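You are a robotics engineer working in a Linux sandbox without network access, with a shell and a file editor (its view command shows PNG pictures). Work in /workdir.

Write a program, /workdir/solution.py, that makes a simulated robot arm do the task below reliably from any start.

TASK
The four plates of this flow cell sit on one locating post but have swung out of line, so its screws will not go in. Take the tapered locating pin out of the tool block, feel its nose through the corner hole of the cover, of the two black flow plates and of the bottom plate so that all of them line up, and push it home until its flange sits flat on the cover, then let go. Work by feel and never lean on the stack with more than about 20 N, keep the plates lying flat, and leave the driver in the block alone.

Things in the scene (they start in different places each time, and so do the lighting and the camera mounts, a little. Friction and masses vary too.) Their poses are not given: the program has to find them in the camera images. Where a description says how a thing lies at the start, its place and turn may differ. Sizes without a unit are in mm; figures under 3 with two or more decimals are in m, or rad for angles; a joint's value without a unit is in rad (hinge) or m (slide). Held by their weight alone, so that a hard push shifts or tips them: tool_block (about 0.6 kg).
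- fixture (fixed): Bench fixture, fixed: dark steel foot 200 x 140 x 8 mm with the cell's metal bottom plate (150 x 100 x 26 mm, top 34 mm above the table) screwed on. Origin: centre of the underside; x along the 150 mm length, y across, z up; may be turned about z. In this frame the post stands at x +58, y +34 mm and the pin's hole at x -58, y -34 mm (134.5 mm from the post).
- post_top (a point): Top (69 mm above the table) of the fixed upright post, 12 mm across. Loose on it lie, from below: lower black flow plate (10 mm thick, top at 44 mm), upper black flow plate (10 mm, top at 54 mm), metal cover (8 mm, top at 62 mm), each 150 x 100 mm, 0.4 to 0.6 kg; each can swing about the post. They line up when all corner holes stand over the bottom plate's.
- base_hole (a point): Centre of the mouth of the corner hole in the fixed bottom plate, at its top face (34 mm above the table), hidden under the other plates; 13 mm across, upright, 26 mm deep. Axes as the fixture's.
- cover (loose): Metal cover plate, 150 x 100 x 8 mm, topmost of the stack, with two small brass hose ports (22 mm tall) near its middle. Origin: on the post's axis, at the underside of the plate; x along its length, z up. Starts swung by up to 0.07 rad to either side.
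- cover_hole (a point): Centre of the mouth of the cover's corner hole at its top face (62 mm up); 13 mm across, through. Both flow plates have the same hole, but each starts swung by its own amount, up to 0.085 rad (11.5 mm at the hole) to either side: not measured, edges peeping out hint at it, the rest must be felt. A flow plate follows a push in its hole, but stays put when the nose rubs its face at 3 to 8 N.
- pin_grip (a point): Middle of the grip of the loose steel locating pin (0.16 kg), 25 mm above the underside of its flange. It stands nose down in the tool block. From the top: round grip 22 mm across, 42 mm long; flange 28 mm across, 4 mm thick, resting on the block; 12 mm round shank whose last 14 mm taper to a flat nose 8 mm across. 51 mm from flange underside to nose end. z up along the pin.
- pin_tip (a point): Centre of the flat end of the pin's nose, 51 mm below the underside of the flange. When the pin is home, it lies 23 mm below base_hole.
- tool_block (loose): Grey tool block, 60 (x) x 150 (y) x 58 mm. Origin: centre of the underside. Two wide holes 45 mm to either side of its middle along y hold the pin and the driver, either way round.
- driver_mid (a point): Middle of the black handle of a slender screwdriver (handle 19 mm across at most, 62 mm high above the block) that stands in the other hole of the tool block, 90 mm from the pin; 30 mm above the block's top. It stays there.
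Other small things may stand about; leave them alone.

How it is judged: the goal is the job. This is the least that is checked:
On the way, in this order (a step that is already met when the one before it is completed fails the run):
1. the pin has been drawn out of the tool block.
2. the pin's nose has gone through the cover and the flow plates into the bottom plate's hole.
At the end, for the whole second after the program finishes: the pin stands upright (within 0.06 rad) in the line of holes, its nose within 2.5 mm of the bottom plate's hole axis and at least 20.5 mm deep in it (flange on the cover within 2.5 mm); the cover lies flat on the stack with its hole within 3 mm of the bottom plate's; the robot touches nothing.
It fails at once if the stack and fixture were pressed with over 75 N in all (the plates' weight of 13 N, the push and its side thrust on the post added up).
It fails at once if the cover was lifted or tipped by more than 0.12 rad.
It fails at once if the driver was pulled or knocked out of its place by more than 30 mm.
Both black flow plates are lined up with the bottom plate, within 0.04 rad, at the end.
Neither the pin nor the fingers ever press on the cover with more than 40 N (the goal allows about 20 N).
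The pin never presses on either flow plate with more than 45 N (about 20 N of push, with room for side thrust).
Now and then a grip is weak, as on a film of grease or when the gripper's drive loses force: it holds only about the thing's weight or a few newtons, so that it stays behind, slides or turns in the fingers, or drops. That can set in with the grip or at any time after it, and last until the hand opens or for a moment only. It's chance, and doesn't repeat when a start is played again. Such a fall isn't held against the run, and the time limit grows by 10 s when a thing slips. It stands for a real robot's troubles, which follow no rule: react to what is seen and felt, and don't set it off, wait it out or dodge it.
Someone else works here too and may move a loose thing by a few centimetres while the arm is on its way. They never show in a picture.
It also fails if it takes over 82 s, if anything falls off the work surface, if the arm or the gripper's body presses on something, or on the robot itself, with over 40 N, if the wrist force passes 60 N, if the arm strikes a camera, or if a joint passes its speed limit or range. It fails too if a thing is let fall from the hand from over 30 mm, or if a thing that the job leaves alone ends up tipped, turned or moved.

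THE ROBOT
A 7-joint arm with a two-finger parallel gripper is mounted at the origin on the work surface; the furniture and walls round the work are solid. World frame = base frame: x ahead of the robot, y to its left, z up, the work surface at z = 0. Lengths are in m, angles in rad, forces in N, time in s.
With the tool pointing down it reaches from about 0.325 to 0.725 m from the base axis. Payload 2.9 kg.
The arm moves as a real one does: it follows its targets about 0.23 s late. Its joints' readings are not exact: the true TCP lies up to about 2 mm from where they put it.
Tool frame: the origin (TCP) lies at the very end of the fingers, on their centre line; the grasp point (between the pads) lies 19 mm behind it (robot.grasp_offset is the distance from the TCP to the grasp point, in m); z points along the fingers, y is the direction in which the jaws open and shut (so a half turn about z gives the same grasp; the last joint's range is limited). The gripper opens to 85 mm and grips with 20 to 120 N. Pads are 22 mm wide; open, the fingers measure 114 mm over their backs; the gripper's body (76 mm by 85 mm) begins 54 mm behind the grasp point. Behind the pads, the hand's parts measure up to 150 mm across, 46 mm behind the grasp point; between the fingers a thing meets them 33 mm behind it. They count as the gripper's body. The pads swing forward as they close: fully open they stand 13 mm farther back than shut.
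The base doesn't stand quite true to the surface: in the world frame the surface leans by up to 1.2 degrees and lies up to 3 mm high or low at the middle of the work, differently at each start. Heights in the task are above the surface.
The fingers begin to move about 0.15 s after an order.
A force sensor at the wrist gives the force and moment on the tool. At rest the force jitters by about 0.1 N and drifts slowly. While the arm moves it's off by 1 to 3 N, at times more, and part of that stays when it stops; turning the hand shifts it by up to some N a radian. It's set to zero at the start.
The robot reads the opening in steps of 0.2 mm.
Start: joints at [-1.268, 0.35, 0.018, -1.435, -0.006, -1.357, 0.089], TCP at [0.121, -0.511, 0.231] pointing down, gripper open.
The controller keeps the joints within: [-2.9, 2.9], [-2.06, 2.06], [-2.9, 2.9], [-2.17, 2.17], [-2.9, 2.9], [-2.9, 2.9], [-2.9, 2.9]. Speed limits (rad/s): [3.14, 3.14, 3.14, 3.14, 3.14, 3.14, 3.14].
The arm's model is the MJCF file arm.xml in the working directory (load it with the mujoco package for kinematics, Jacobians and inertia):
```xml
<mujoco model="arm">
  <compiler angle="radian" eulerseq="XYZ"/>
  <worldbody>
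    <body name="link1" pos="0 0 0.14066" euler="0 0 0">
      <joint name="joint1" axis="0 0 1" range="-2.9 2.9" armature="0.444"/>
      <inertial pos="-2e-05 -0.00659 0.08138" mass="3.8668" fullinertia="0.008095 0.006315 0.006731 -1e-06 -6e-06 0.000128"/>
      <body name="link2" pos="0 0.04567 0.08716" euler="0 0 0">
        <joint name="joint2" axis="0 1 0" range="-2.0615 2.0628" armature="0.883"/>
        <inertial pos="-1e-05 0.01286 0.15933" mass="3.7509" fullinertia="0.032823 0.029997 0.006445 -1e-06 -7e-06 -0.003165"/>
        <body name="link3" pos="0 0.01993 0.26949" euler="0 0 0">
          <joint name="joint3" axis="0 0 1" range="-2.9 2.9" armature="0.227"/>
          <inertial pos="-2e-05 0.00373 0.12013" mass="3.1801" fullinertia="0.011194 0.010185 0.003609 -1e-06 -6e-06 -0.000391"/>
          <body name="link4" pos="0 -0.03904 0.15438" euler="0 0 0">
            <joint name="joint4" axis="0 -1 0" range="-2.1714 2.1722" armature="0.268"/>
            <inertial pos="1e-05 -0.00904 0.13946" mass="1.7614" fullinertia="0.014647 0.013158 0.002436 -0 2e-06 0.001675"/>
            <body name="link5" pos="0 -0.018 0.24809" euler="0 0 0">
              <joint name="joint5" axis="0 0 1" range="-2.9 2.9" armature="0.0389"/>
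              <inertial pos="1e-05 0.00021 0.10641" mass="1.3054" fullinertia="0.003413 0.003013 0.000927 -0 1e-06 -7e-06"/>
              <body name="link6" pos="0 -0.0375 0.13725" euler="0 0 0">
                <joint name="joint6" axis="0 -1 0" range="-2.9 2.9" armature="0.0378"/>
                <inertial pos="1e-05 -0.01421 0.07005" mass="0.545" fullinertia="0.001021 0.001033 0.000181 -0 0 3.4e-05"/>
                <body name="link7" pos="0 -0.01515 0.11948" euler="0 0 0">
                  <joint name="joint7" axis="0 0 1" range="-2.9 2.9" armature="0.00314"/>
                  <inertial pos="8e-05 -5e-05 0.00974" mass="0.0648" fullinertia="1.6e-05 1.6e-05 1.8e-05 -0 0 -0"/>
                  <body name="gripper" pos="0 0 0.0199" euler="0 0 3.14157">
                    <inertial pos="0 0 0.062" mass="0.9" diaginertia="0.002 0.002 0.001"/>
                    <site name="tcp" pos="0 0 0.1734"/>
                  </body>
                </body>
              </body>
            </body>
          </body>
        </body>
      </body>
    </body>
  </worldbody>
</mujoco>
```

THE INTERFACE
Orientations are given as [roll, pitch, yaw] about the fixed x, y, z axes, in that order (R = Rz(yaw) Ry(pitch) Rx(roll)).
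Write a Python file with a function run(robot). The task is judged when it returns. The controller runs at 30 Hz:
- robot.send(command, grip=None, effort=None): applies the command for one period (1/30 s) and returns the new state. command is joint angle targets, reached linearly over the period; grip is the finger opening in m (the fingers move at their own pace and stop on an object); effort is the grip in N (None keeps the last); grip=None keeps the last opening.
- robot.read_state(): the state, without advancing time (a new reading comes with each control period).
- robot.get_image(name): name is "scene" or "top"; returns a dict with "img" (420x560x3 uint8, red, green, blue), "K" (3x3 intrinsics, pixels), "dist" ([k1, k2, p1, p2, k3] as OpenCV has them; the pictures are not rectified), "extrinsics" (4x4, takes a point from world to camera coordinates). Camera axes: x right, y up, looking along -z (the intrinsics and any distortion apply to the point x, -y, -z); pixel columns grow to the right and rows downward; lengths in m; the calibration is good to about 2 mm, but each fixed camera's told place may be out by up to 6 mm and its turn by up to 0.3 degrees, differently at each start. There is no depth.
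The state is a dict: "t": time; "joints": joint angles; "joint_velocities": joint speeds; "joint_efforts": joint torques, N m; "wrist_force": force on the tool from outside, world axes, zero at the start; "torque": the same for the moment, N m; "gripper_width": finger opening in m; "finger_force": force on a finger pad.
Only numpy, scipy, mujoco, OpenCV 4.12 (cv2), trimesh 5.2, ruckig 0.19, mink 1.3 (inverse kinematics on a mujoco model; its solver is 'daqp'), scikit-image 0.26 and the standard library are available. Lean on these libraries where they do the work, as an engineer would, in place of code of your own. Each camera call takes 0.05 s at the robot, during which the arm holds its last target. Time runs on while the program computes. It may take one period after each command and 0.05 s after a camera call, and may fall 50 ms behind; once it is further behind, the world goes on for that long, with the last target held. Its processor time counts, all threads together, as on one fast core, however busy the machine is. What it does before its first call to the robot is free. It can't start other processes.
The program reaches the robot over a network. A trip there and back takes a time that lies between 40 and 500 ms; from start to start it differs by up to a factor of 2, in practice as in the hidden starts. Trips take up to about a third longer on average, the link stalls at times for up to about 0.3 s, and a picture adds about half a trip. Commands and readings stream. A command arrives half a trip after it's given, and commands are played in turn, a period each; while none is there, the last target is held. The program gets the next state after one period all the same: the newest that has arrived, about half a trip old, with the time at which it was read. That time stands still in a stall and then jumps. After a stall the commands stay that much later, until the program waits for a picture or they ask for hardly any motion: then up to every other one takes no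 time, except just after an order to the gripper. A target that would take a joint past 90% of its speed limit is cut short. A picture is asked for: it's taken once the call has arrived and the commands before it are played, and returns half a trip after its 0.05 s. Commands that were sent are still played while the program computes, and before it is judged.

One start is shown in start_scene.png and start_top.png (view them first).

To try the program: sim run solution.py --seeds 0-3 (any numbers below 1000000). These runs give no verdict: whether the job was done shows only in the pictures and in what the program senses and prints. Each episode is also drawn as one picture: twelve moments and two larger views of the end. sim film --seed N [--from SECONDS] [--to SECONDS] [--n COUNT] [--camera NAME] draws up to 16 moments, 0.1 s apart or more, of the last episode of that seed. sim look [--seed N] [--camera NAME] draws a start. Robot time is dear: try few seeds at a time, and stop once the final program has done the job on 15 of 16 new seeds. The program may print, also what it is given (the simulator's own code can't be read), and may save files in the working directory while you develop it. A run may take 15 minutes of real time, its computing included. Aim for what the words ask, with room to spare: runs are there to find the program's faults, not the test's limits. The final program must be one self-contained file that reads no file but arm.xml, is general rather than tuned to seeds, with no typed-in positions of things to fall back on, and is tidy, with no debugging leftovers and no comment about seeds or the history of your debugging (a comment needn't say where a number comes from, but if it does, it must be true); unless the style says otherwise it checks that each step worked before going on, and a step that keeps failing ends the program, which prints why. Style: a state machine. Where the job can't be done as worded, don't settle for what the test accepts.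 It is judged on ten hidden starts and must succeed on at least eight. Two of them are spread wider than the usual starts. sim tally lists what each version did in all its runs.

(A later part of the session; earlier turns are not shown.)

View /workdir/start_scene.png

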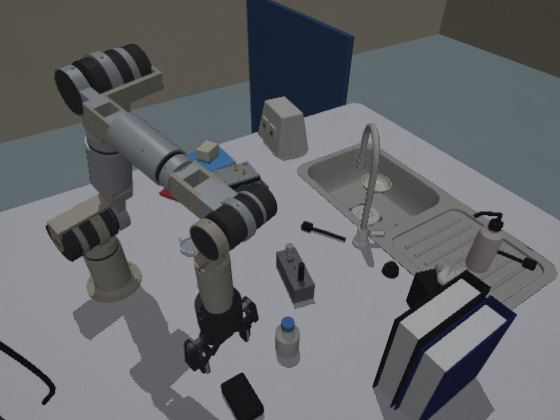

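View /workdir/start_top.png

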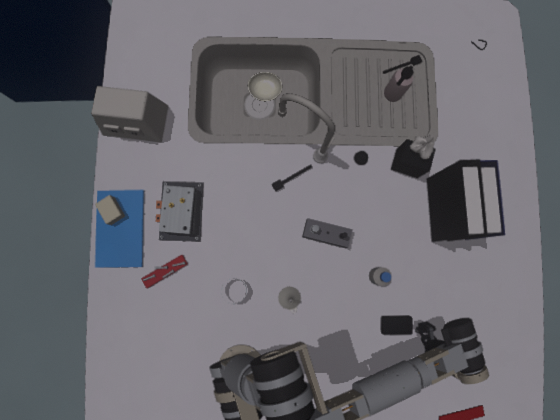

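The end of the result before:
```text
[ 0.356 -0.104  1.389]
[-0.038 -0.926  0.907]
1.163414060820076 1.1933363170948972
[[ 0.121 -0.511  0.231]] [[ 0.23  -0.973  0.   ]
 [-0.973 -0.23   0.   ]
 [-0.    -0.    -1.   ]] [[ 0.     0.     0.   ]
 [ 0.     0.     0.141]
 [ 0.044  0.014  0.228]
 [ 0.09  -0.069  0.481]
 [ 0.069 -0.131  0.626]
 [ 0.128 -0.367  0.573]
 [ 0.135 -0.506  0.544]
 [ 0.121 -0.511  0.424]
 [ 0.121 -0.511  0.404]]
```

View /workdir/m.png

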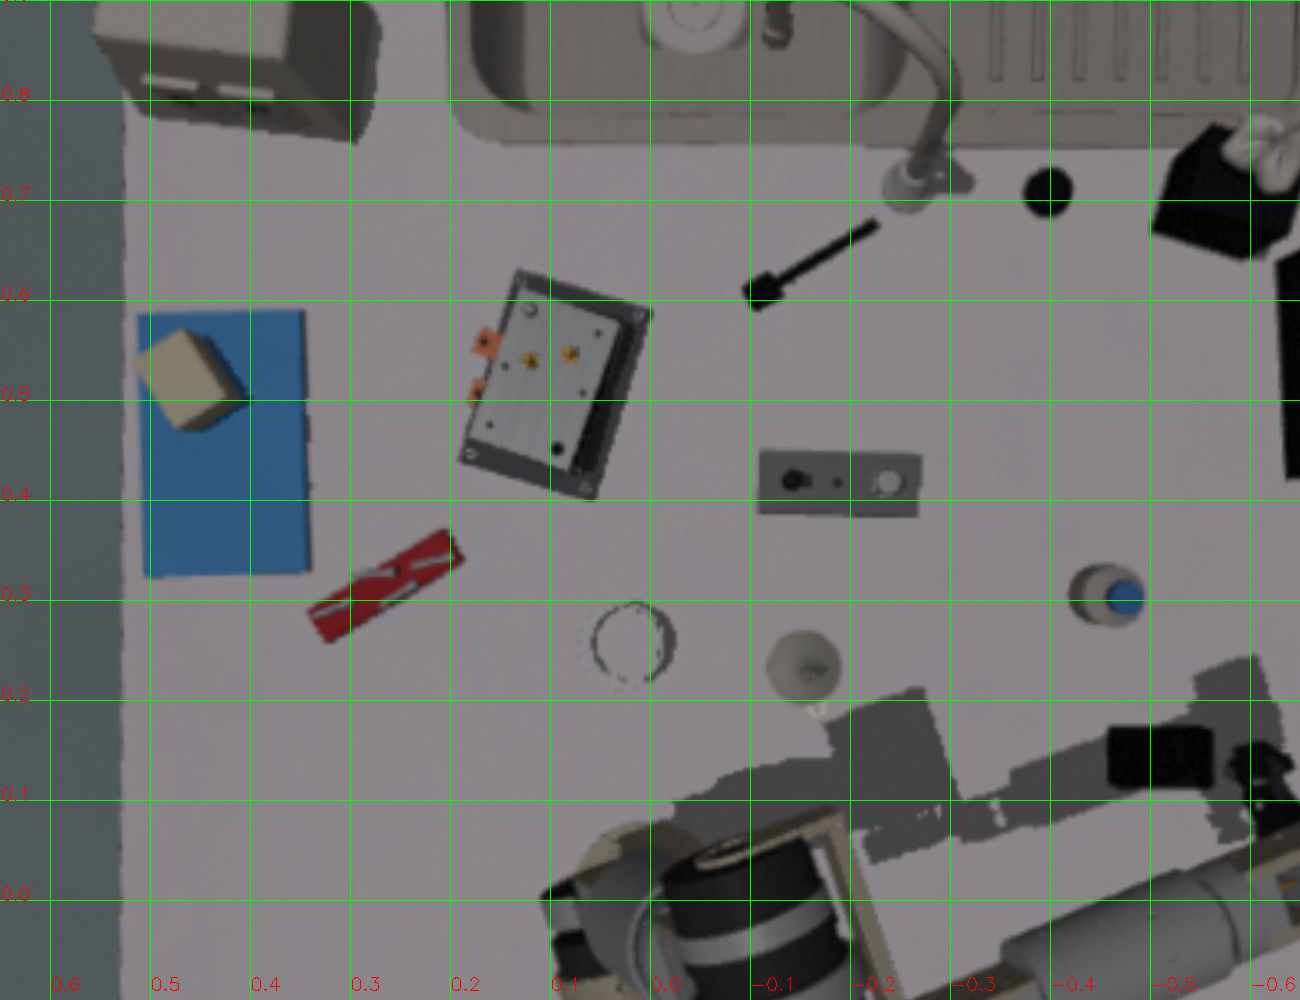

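```bash
cd /workdir; cat > exp1.py <<'E'
import pickle,numpy as np,mujoco,mink,time
from scipy.spatial.transform import Rotation as Rot
from ruckig import Ruckig,InputParameter,Trajectory
m=mujoco.MjModel.from_xml_path('arm.xml')
cfg=mink.Configuration(m); ft=mink.FrameTask('tcp','site',1.0,0.3,lm_damping=1e-6); pt=mink.PostureTask(m,cost=[0,0,.01,0,0,0,0])
pt.set_target(np.zeros(7))
def ik(q,p,R):
    cfg.update(q); ft.set_target(mink.SE3.from_rotation_and_translation(mink.SO3.from_matrix(R),p))
    for i in range(2): cfg.integrate_inplace(mink.solve_ik(cfg,[ft,pt],1.0,'daqp',damping=1e-8),1.0)
    return cfg.q.copy()
def fk(q):
    cfg.update(q);T=cfg.get_transform_frame_to_world('tcp','site').as_matrix();return T[:3,3],T[:3,:3]
def tool(yaw,tilt=0): return (Rot.from_euler('z',yaw)*Rot.from_euler('y',-tilt)*Rot.from_euler('x',np.pi)).as_matrix()
def run(robot):
    s=robot.read_state(); S=dict(q=s['joints'].copy(),s=s); S['p'],S['R']=fk(S['q']); log=[];pics=[]
    def step(p,R,grip=None):
        S['q']=ik(S['q'],p,R);S['p']=p;S['R']=R;s=S['s']=robot.send(S['q'],grip)
        log.append(np.r_[s['t'],p,fk(s['joints'])[0],s['wrist_force'],s['torque'],s['gripper_width'],s['finger_force']])
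    def move(p,R,v=.4,grip=None):
        p=np.array(p);p0,R0=S['p'],S['R'];rv=Rot.from_matrix(R@R0.T).as_rotvec();L=max(np.linalg.norm(p-p0),np.linalg.norm(rv)*.25,1e-5)
        i=InputParameter(1);i.target_position=[L];i.max_velocity=[v];i.max_acceleration=[1.];i.max_jerk=[6.];T=Trajectory(1);Ruckig(1).calculate(i,T)
        for t in np.arange(1/30,T.duration+1/30,1/30):
            u=T.at_time(min(t,T.duration))[0][0]/L;step(p0+u*(p-p0),Rot.from_rotvec(u*rv).as_matrix()@R0,grip)
    def hold(t,grip=None):
        for i in range(int(t*30)): step(S['p'],S['R'],grip)
    def pic(): pics.append((robot.get_image('top'),robot.get_image('scene'),S['s']))
    pic()
    move([.44,-.38,.19],tool(-.65,.8),grip=0);hold(1);pic()
    move([.44,-.38,.19],tool(-.65,1.15));hold(.8);pic()
    move([.44,-.38,.19],tool(-.65,0));hold(.8);pic()
    move([.42,-.36,.15],tool(.5,0));hold(.8);pic()
    move([.42,-.36,.015],tool(.5,0),v=.15);hold(1)
    f0=S['s']['wrist_force'].copy()
    for i in range(250):
        step(S['p']-[0,0,.004/30],S['R'])
        if S['s']['wrist_force'][2]-f0[2]>4:break
    hold(1.5)
    for d in ([0,0,-.0003],[0,0,.0003],[0,0,.0003]): move(S['p']+d,S['R']);hold(.8)
    move(S['p']+[0,0,.01],S['R']);hold(.6)
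    for d in ([.01,0,0],[-.01,0,0],[0,.01,0],[0,-.01,0]): move(S['p']+d,S['R'],v=.008);hold(.5)
    pickle.dump((np.array(log),pics),open('data/e1.pkl','wb'))
E
sim run exp1.py --seeds 0
cat > pl.py <<'E'
import numpy as np,cv2
def plot(t,rows,fn,W=1800,H=190,marks=()):
    out=[]
    for name,Y in rows:
        Y=np.asarray(Y).reshape(len(t),-1);im=np.full((H,W,3),255,np.uint8);lo,hi=np.nanmin(Y),np.nanmax(Y);hi+=1e-9
        X=lambda v:60+(v-t[0])/(t[-1]-t[0])*(W-70)
        for s in np.arange(np.ceil(t[0]),t[-1]): cv2.line(im,(int(X(s)),0),(int(X(s)),H),(230,230,230));cv2.putText(im,'%d'%s,(int(X(s)),H-2),0,.35,(0,0,0))
        for v in np.linspace(lo,hi,5):
            y=int(H-15-(v-lo)/(hi-lo)*(H-25));cv2.line(im,(60,y),(W,y),(230,230,230));cv2.putText(im,'%.2f'%v,(0,y+4),0,.4,(0,0,0))
        for k in range(Y.shape[1]):
            cv2.polylines(im,[np.int32(np.c_[X(t),H-15-(Y[:,k]-lo)/(hi-lo)*(H-25)]*8)],False,[(0,0,220),(0,160,0),(220,0,0),(0,0,0)][k%4],1,16,3)
        cv2.putText(im,name,(70,14),0,.5,(0,0,0));cv2.line(im,(0,H-1),(W,H-1),(0,0,0));out.append(im)
    cv2.imwrite(fn,np.vstack(out))
E
python -c "
import pickle,numpy as np,cv2,pl
L,P=pickle.load(open('data/e1.pkl','rb'))
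pl.plot(L[:,0],[('z',np.minimum(L[:,[3,6]],.016)*1e3),('err',np.clip(L[:,4:7]-L[:,1:4],-.003,.003)*1e3),('F',L[:,7:10]),('T',L[:,10:13]),('w',L[:,13]),('ff',L[:,14])],'m.png')
z=lambda a:cv2.resize(cv2.convertScaleAbs(a[...,::-1],alpha=1.5),None,fx=4,fy=4,interpolation=0)
cv2.imwrite('m2.png',np.vstack([np.hstack([z(p[0]['img'][190:310,320:440]) for p in P[1:]]),np.hstack([z(p[1]['img'][190:310,280:400]) for p in P[1:]])]))
"
```

View /workdir/m.png

View /workdir/m2.png

```text
seed 0: stopped at 4.85 s: the arm or the gripper's body pressed on something with over 40 N (arm upper2 on worktop_2_c0) (4.85 s)
  peaks (forces smoothed over 0.04 s; joint_speed as a share of its limit): {'wrist_N': 25.48, 'joint_speed': 0.94}
seed 0 drawn, picture: /workdir/pics/film_2_0.png
1 run
Traceback (most recent call last):
  File "<string>", line 3, in <module>
    L,P=pickle.load(open('data/e1.pkl','rb'))
                    ~~~~^^^^^^^^^^^^^^^^^^^^
FileNotFoundError: [Errno 2] No such file or directory: 'data/e1.pkl'
```

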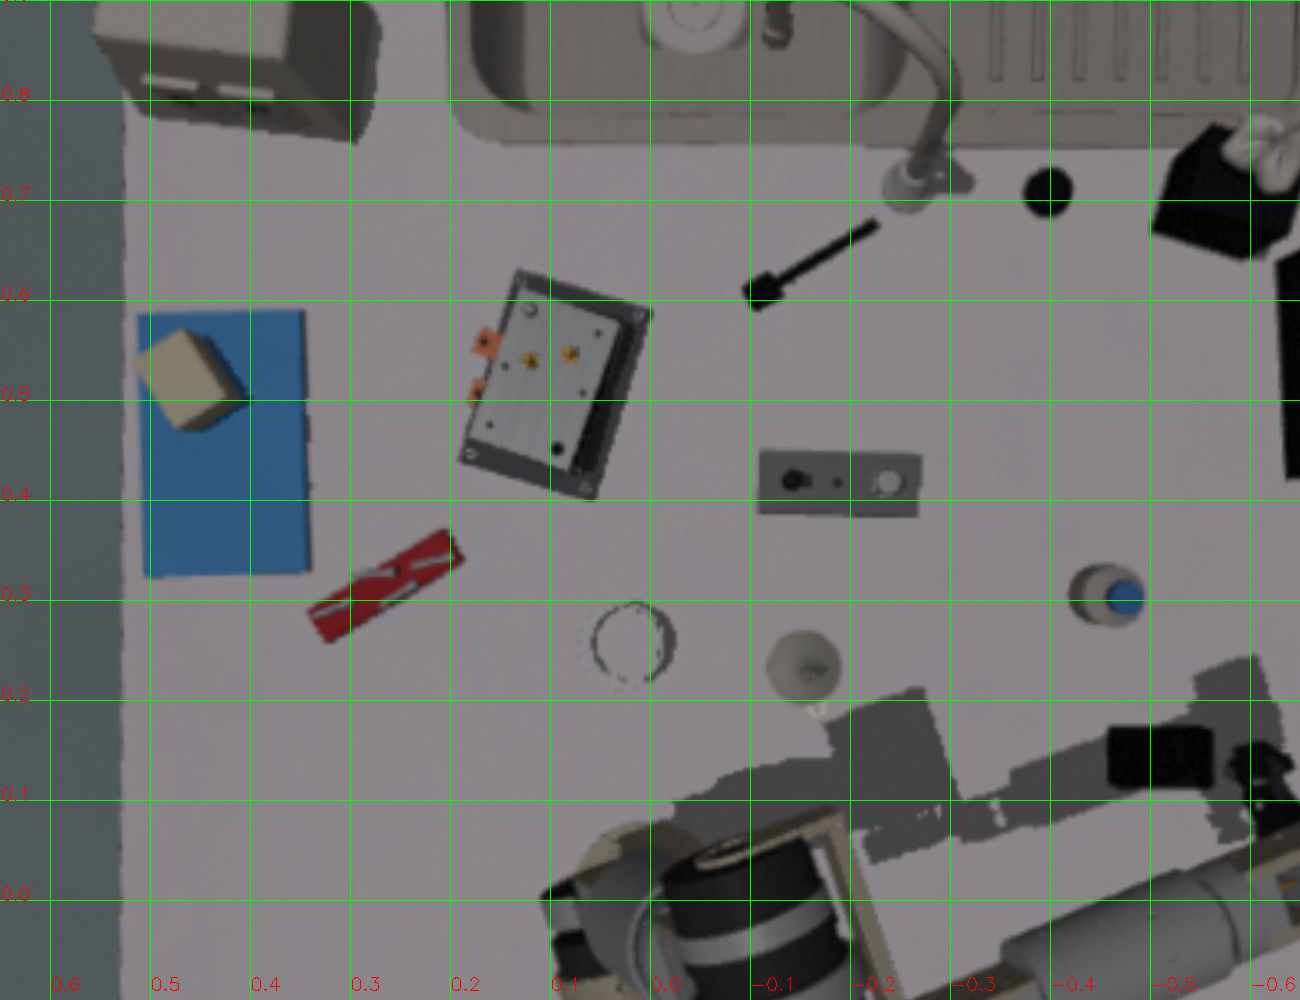

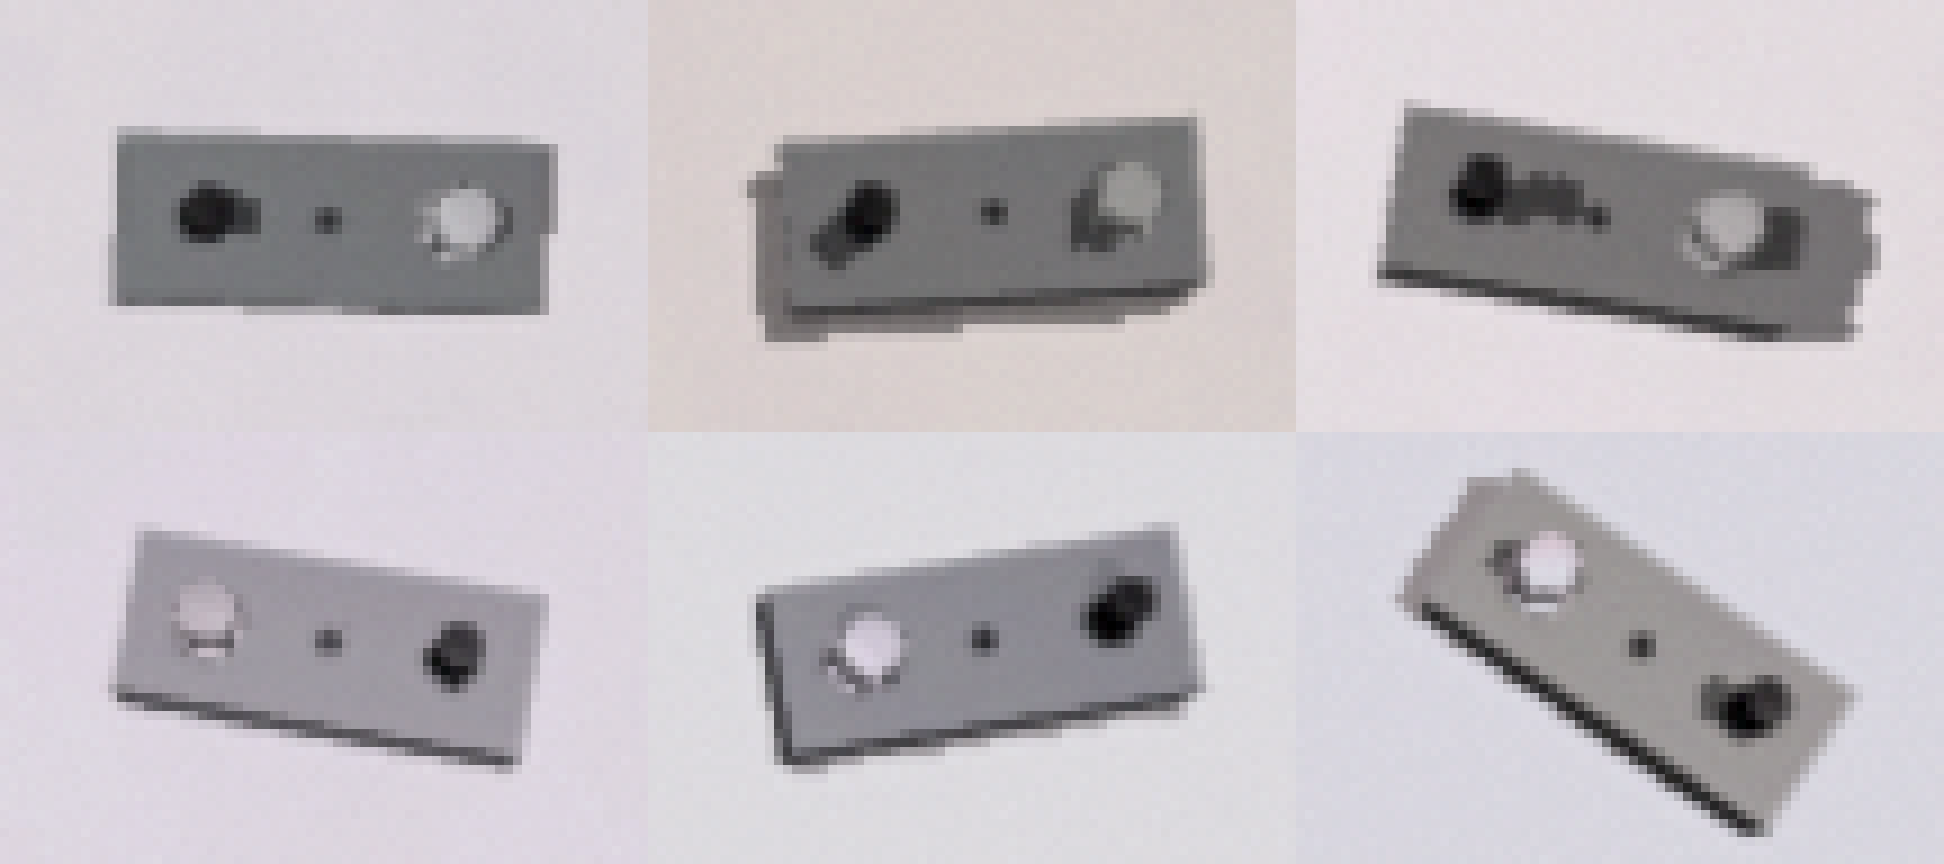

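```bash
cd /workdir; cat > t.py <<'E'
from exp1 import *
np.set_printoptions(precision=2,suppress=True)
q0=np.array([-1.268, 0.35, 0.018, -1.435, -0.006, -1.357, 0.089])
def go(q,p,R):
    p0,R0=fk(q);rv=Rot.from_matrix(R@R0.T).as_rotvec();mx=0
    for u in np.linspace(0,1,60):
        q2=ik(q,p0+u*(np.array(p)-p0),Rot.from_rotvec(u*rv).as_matrix()@R0);mx=max(mx,abs(q2-q).max());q=q2
    print(p,q,mx,np.linalg.norm(fk(q)[0]-p));return q
for p,y,t in [([.44,-.38,.19],-.65,.8),([.44,-.38,.19],-.65,.6),([.44,-.38,.19],-.65,1.15),([.5,-.38,.15],-.65,.7),([.52,-.36,.15],-.6,.7),([.56,-.2,.16],-.4,.7),([.35,-.2,.15],-1,0),([.35,0.1,.15],-1,0),([.35,0,.08],-1,0),([.55,0.3,.08],-1,0)]: go(q0,p,tool(y,t))
E
python t.py
```

```text
[0.44, -0.38, 0.19] [-0.63  0.13 -0.   -2.14 -0.19 -0.07  0.2 ] 0.07498648626334573 2.920208333980338e-05
[0.44, -0.38, 0.19] [-0.63  0.17 -0.   -1.94 -0.03 -0.43  0.04] 0.017999998388168327 5.4546743506073676e-09
[0.44, -0.38, 0.19] [-0.26  0.36 -0.74 -2.17  2.45 -0.63 -2.45] 0.29153107113646637 0.0015563711828708612
[0.5, -0.38, 0.15] [-0.56  0.3  -0.   -2.01 -0.42 -0.15  0.49] 0.07394225711267449 6.813106469551038e-06
[0.52, -0.36, 0.15] [-0.51  0.31 -0.   -1.99 -0.37 -0.15  0.43] 0.062341375609615335 4.169268314960257e-06
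[0.56, -0.2, 0.16] [-0.24  0.22 -0.   -2.13 -0.78 -0.15  0.9 ] 0.11960277491971927 8.626338318327763e-06
[0.35, -0.2, 0.15] [-0.41  0.15  0.   -1.92 -0.   -1.07  0.59] 0.017999998388168327 1.7866434067828407e-09
[0.35, 0.1, 0.15] [ 0.4   0.06 -0.   -2.02  0.   -1.06  1.4 ] 0.03802366785467026 4.5566741846889826e-08
[0.35, 0, 0.08] [ 0.13  0.14 -0.   -2.16  0.   -0.85  1.13] 0.05483247866359864 2.723414340291028e-08
[0.55, 0.3, 0.08] [ 0.57  0.7   0.   -1.29 -0.   -1.15  1.57] 0.047946302413695685 1.1015894189590896e-07
```

```bash
cd /workdir; python - <<'E'
s=open('exp1.py').read()
a=s.index("    move([.44,-.38,.19],tool(-.65,.8)");b=s.index("    move([.42,-.36,.15]")
s=s[:a]+"""    move([.46,-.39,.17],tool(0.1,.65),grip=0);hold(1);pic()
    move([.46,-.39,.17],tool(0.5,.75));hold(.8);pic()
    hold(.8,grip=.03);pic()
"""+s[b:].replace("tool(.5,0));hold(.8);pic()","tool(-1,0),grip=0);hold(.8);pic()").replace("tool(.5,0)","tool(-1,0)")
open('exp1.py','w').write(s)
E
cat > fake.py <<'E'
import numpy as np,sys,importlib
np.set_printoptions(precision=2,suppress=True)
class F:
    q=np.array([-1.268, 0.35, 0.018, -1.435, -0.006, -1.357, 0.089]);t=0;mx=0
    def read_state(s): return dict(t=s.t,joints=s.q,wrist_force=np.zeros(3),torque=np.zeros(3),gripper_width=0,finger_force=0)
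    def send(s,q,grip=None,effort=None): s.mx=max(s.mx,abs(q-s.q).max()*30);s.q=q;s.t+=1/30;return s.read_state()
    def get_image(s,n): print(s.t,s.q,s.mx)
f=F();importlib.import_module(sys.argv[1]).run(f);print(f.mx)
E
python fake.py exp1
```

```text
0 [-1.27  0.35  0.02 -1.44 -0.01 -1.36  0.09] 0
0 [-1.27  0.35  0.02 -1.44 -0.01 -1.36  0.09] 0
2.5666666666666673 [-0.92  0.39  0.   -1.64  0.73 -0.88 -1.43] 1.8390229820860082
2.5666666666666673 [-0.92  0.39  0.   -1.64  0.73 -0.88 -1.43] 1.8390229820860082
4.199999999999995 [-1.01  0.56 -0.   -1.43  0.8  -1.24 -1.82] 1.8390229820860082
4.199999999999995 [-1.01  0.56 -0.   -1.43  0.8  -1.24 -1.82] 1.8390229820860082
4.999999999999992 [-1.01  0.56 -0.   -1.43  0.8  -1.24 -1.82] 1.8390229820860082
4.999999999999992 [-1.01  0.56 -0.   -1.43  0.8  -1.24 -1.82] 1.8390229820860082
7.3999999999999835 [-0.63  0.47  0.   -1.48 -0.   -1.19  0.37] 2.479660637157476
7.3999999999999835 [-0.63  0.47  0.   -1.48 -0.   -1.19  0.37] 2.479660637157476
2.479660637157476
```

```bash
cd /workdir; sed -i 's/norm(rv)\*.25/norm(rv)*.35/' exp1.py; rm m.png m2.png; sim run exp1.py --seeds 0
python -c "
import pickle,numpy as np,cv2,pl
L,P=pickle.load(open('data/e1.pkl','rb'))
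pl.plot(L[:,0],[('z',np.minimum(L[:,[3,6]],.016)*1e3),('err',np.clip(L[:,4:7]-L[:,1:4],-.003,.003)*1e3),('F',L[:,7:10]),('T',L[:,10:13]),('w',L[:,13]),('ff',L[:,14])],'m.png')
z=lambda a:cv2.resize(cv2.convertScaleAbs(a[...,::-1],alpha=1.5),None,fx=4,fy=4,interpolation=0)
cv2.imwrite('m2.png',np.vstack([np.hstack([z(p[0]['img'][190:310,320:440]) for p in P[1:]]),np.hstack([z(p[1]['img'][190:310,280:400]) for p in P[1:]])]))
"
```

View /workdir/m.png

View /workdir/m2.png

```text
seed 0: ran (30.34 s, 0.23 s of it while the program computed)
  peaks (forces smoothed over 0.04 s; joint_speed as a share of its limit): {'wrist_N': 11.15, 'joint_speed': 0.55}
seed 0 drawn, picture: /workdir/pics/film_3_0.png
1 run
```

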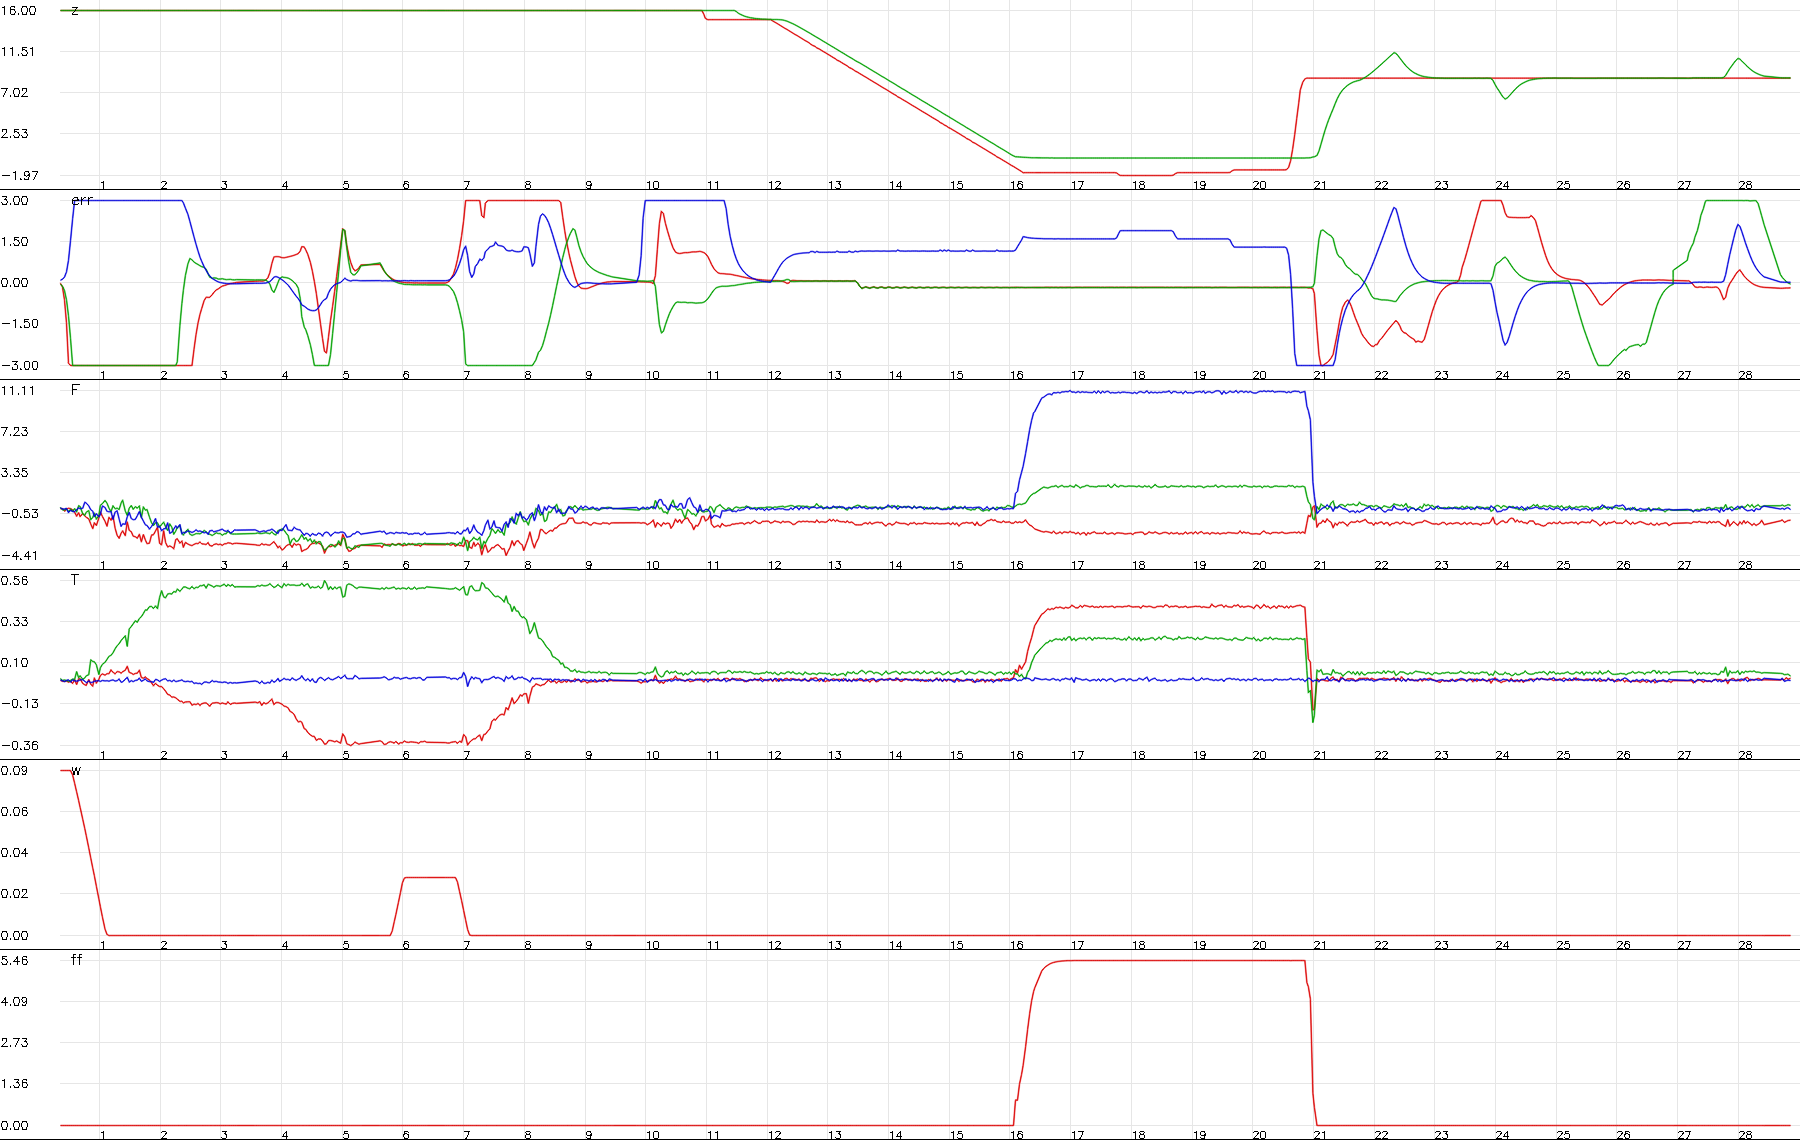

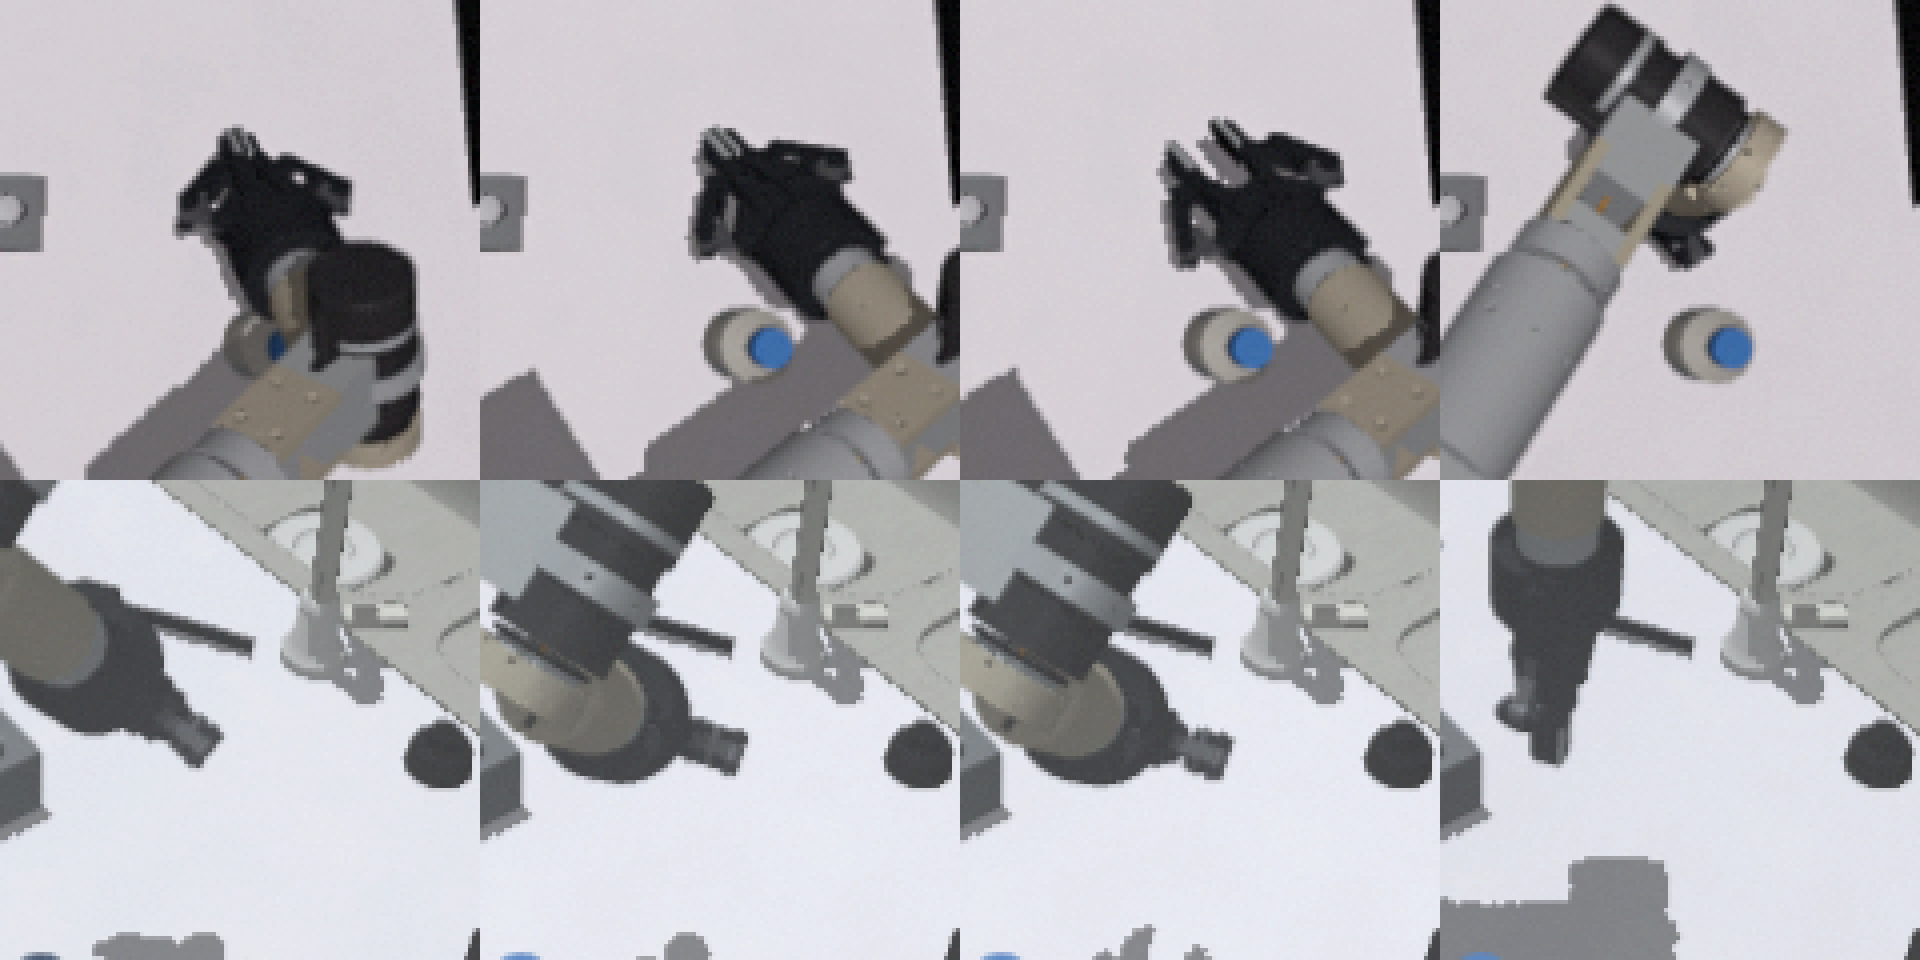

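```bash
cd /workdir; cat > exp2.py <<'E'
import pickle,numpy as np
def run(robot):
    s=robot.read_state(); q0=s['joints'].copy(); log=[]; S={'d':0.}
    def step(d):
        S['d']=d;s=robot.send(q0+d);log.append(np.r_[s['t'],d,s['joints']-q0,s['joint_velocities'],s['joint_efforts']])
    def ramp(to,v):
        a=S['d'];n=max(1,int(abs(to-a)/v*30))
        for i in range(n): step(a+(to-a)*(i+1)/n)
    def hold(t):
        for i in range(int(t*30)): step(S['d'])
    hold(.3);ramp(.015,.01);hold(.8);ramp(0,.01);hold(.8);ramp(.012,.004);ramp(-.01,.04);hold(.8)
    ramp(-.009,1);hold(1.5);ramp(-.008,1);hold(.8);ramp(-.010,1);hold(.6);ramp(-.011,1);hold(.8)
    ramp(.009,1);ramp(-.010,1);hold(1)
    ramp(-.009,1);hold(.8)
    ramp(-.029,1);ramp(-.010,1);hold(1)
    for i in range(90): step(-.01+.002*i/30+.008*(-1)**i)
    step(-.004);hold(.5)
    for i in range(90): step(-.004-.002*i/30+.008*(-1)**i)
    step(-.01);hold(.7)
    pickle.dump(np.array(log),open('data/e2.pkl','wb'))
E
sim run exp2.py --seeds 1
python -c "
import pickle,numpy as np,cv2,pl
L=pickle.load(open('data/e2.pkl','rb'))
pl.plot(L[:,0],[('j%d'%(j+1),L[:,[1,2+j]].clip(-.016,.016)*1e3) for j in range(7)],'m.png',H=220)
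"
```

View /workdir/m.png

```text
seed 1: ran (24.62 s)
  peaks (forces smoothed over 0.04 s; joint_speed as a share of its limit): {'wrist_N': 0.66, 'joint_speed': 0.02}
seed 1 drawn, picture: /workdir/pics/film_4_1.png
1 run
```

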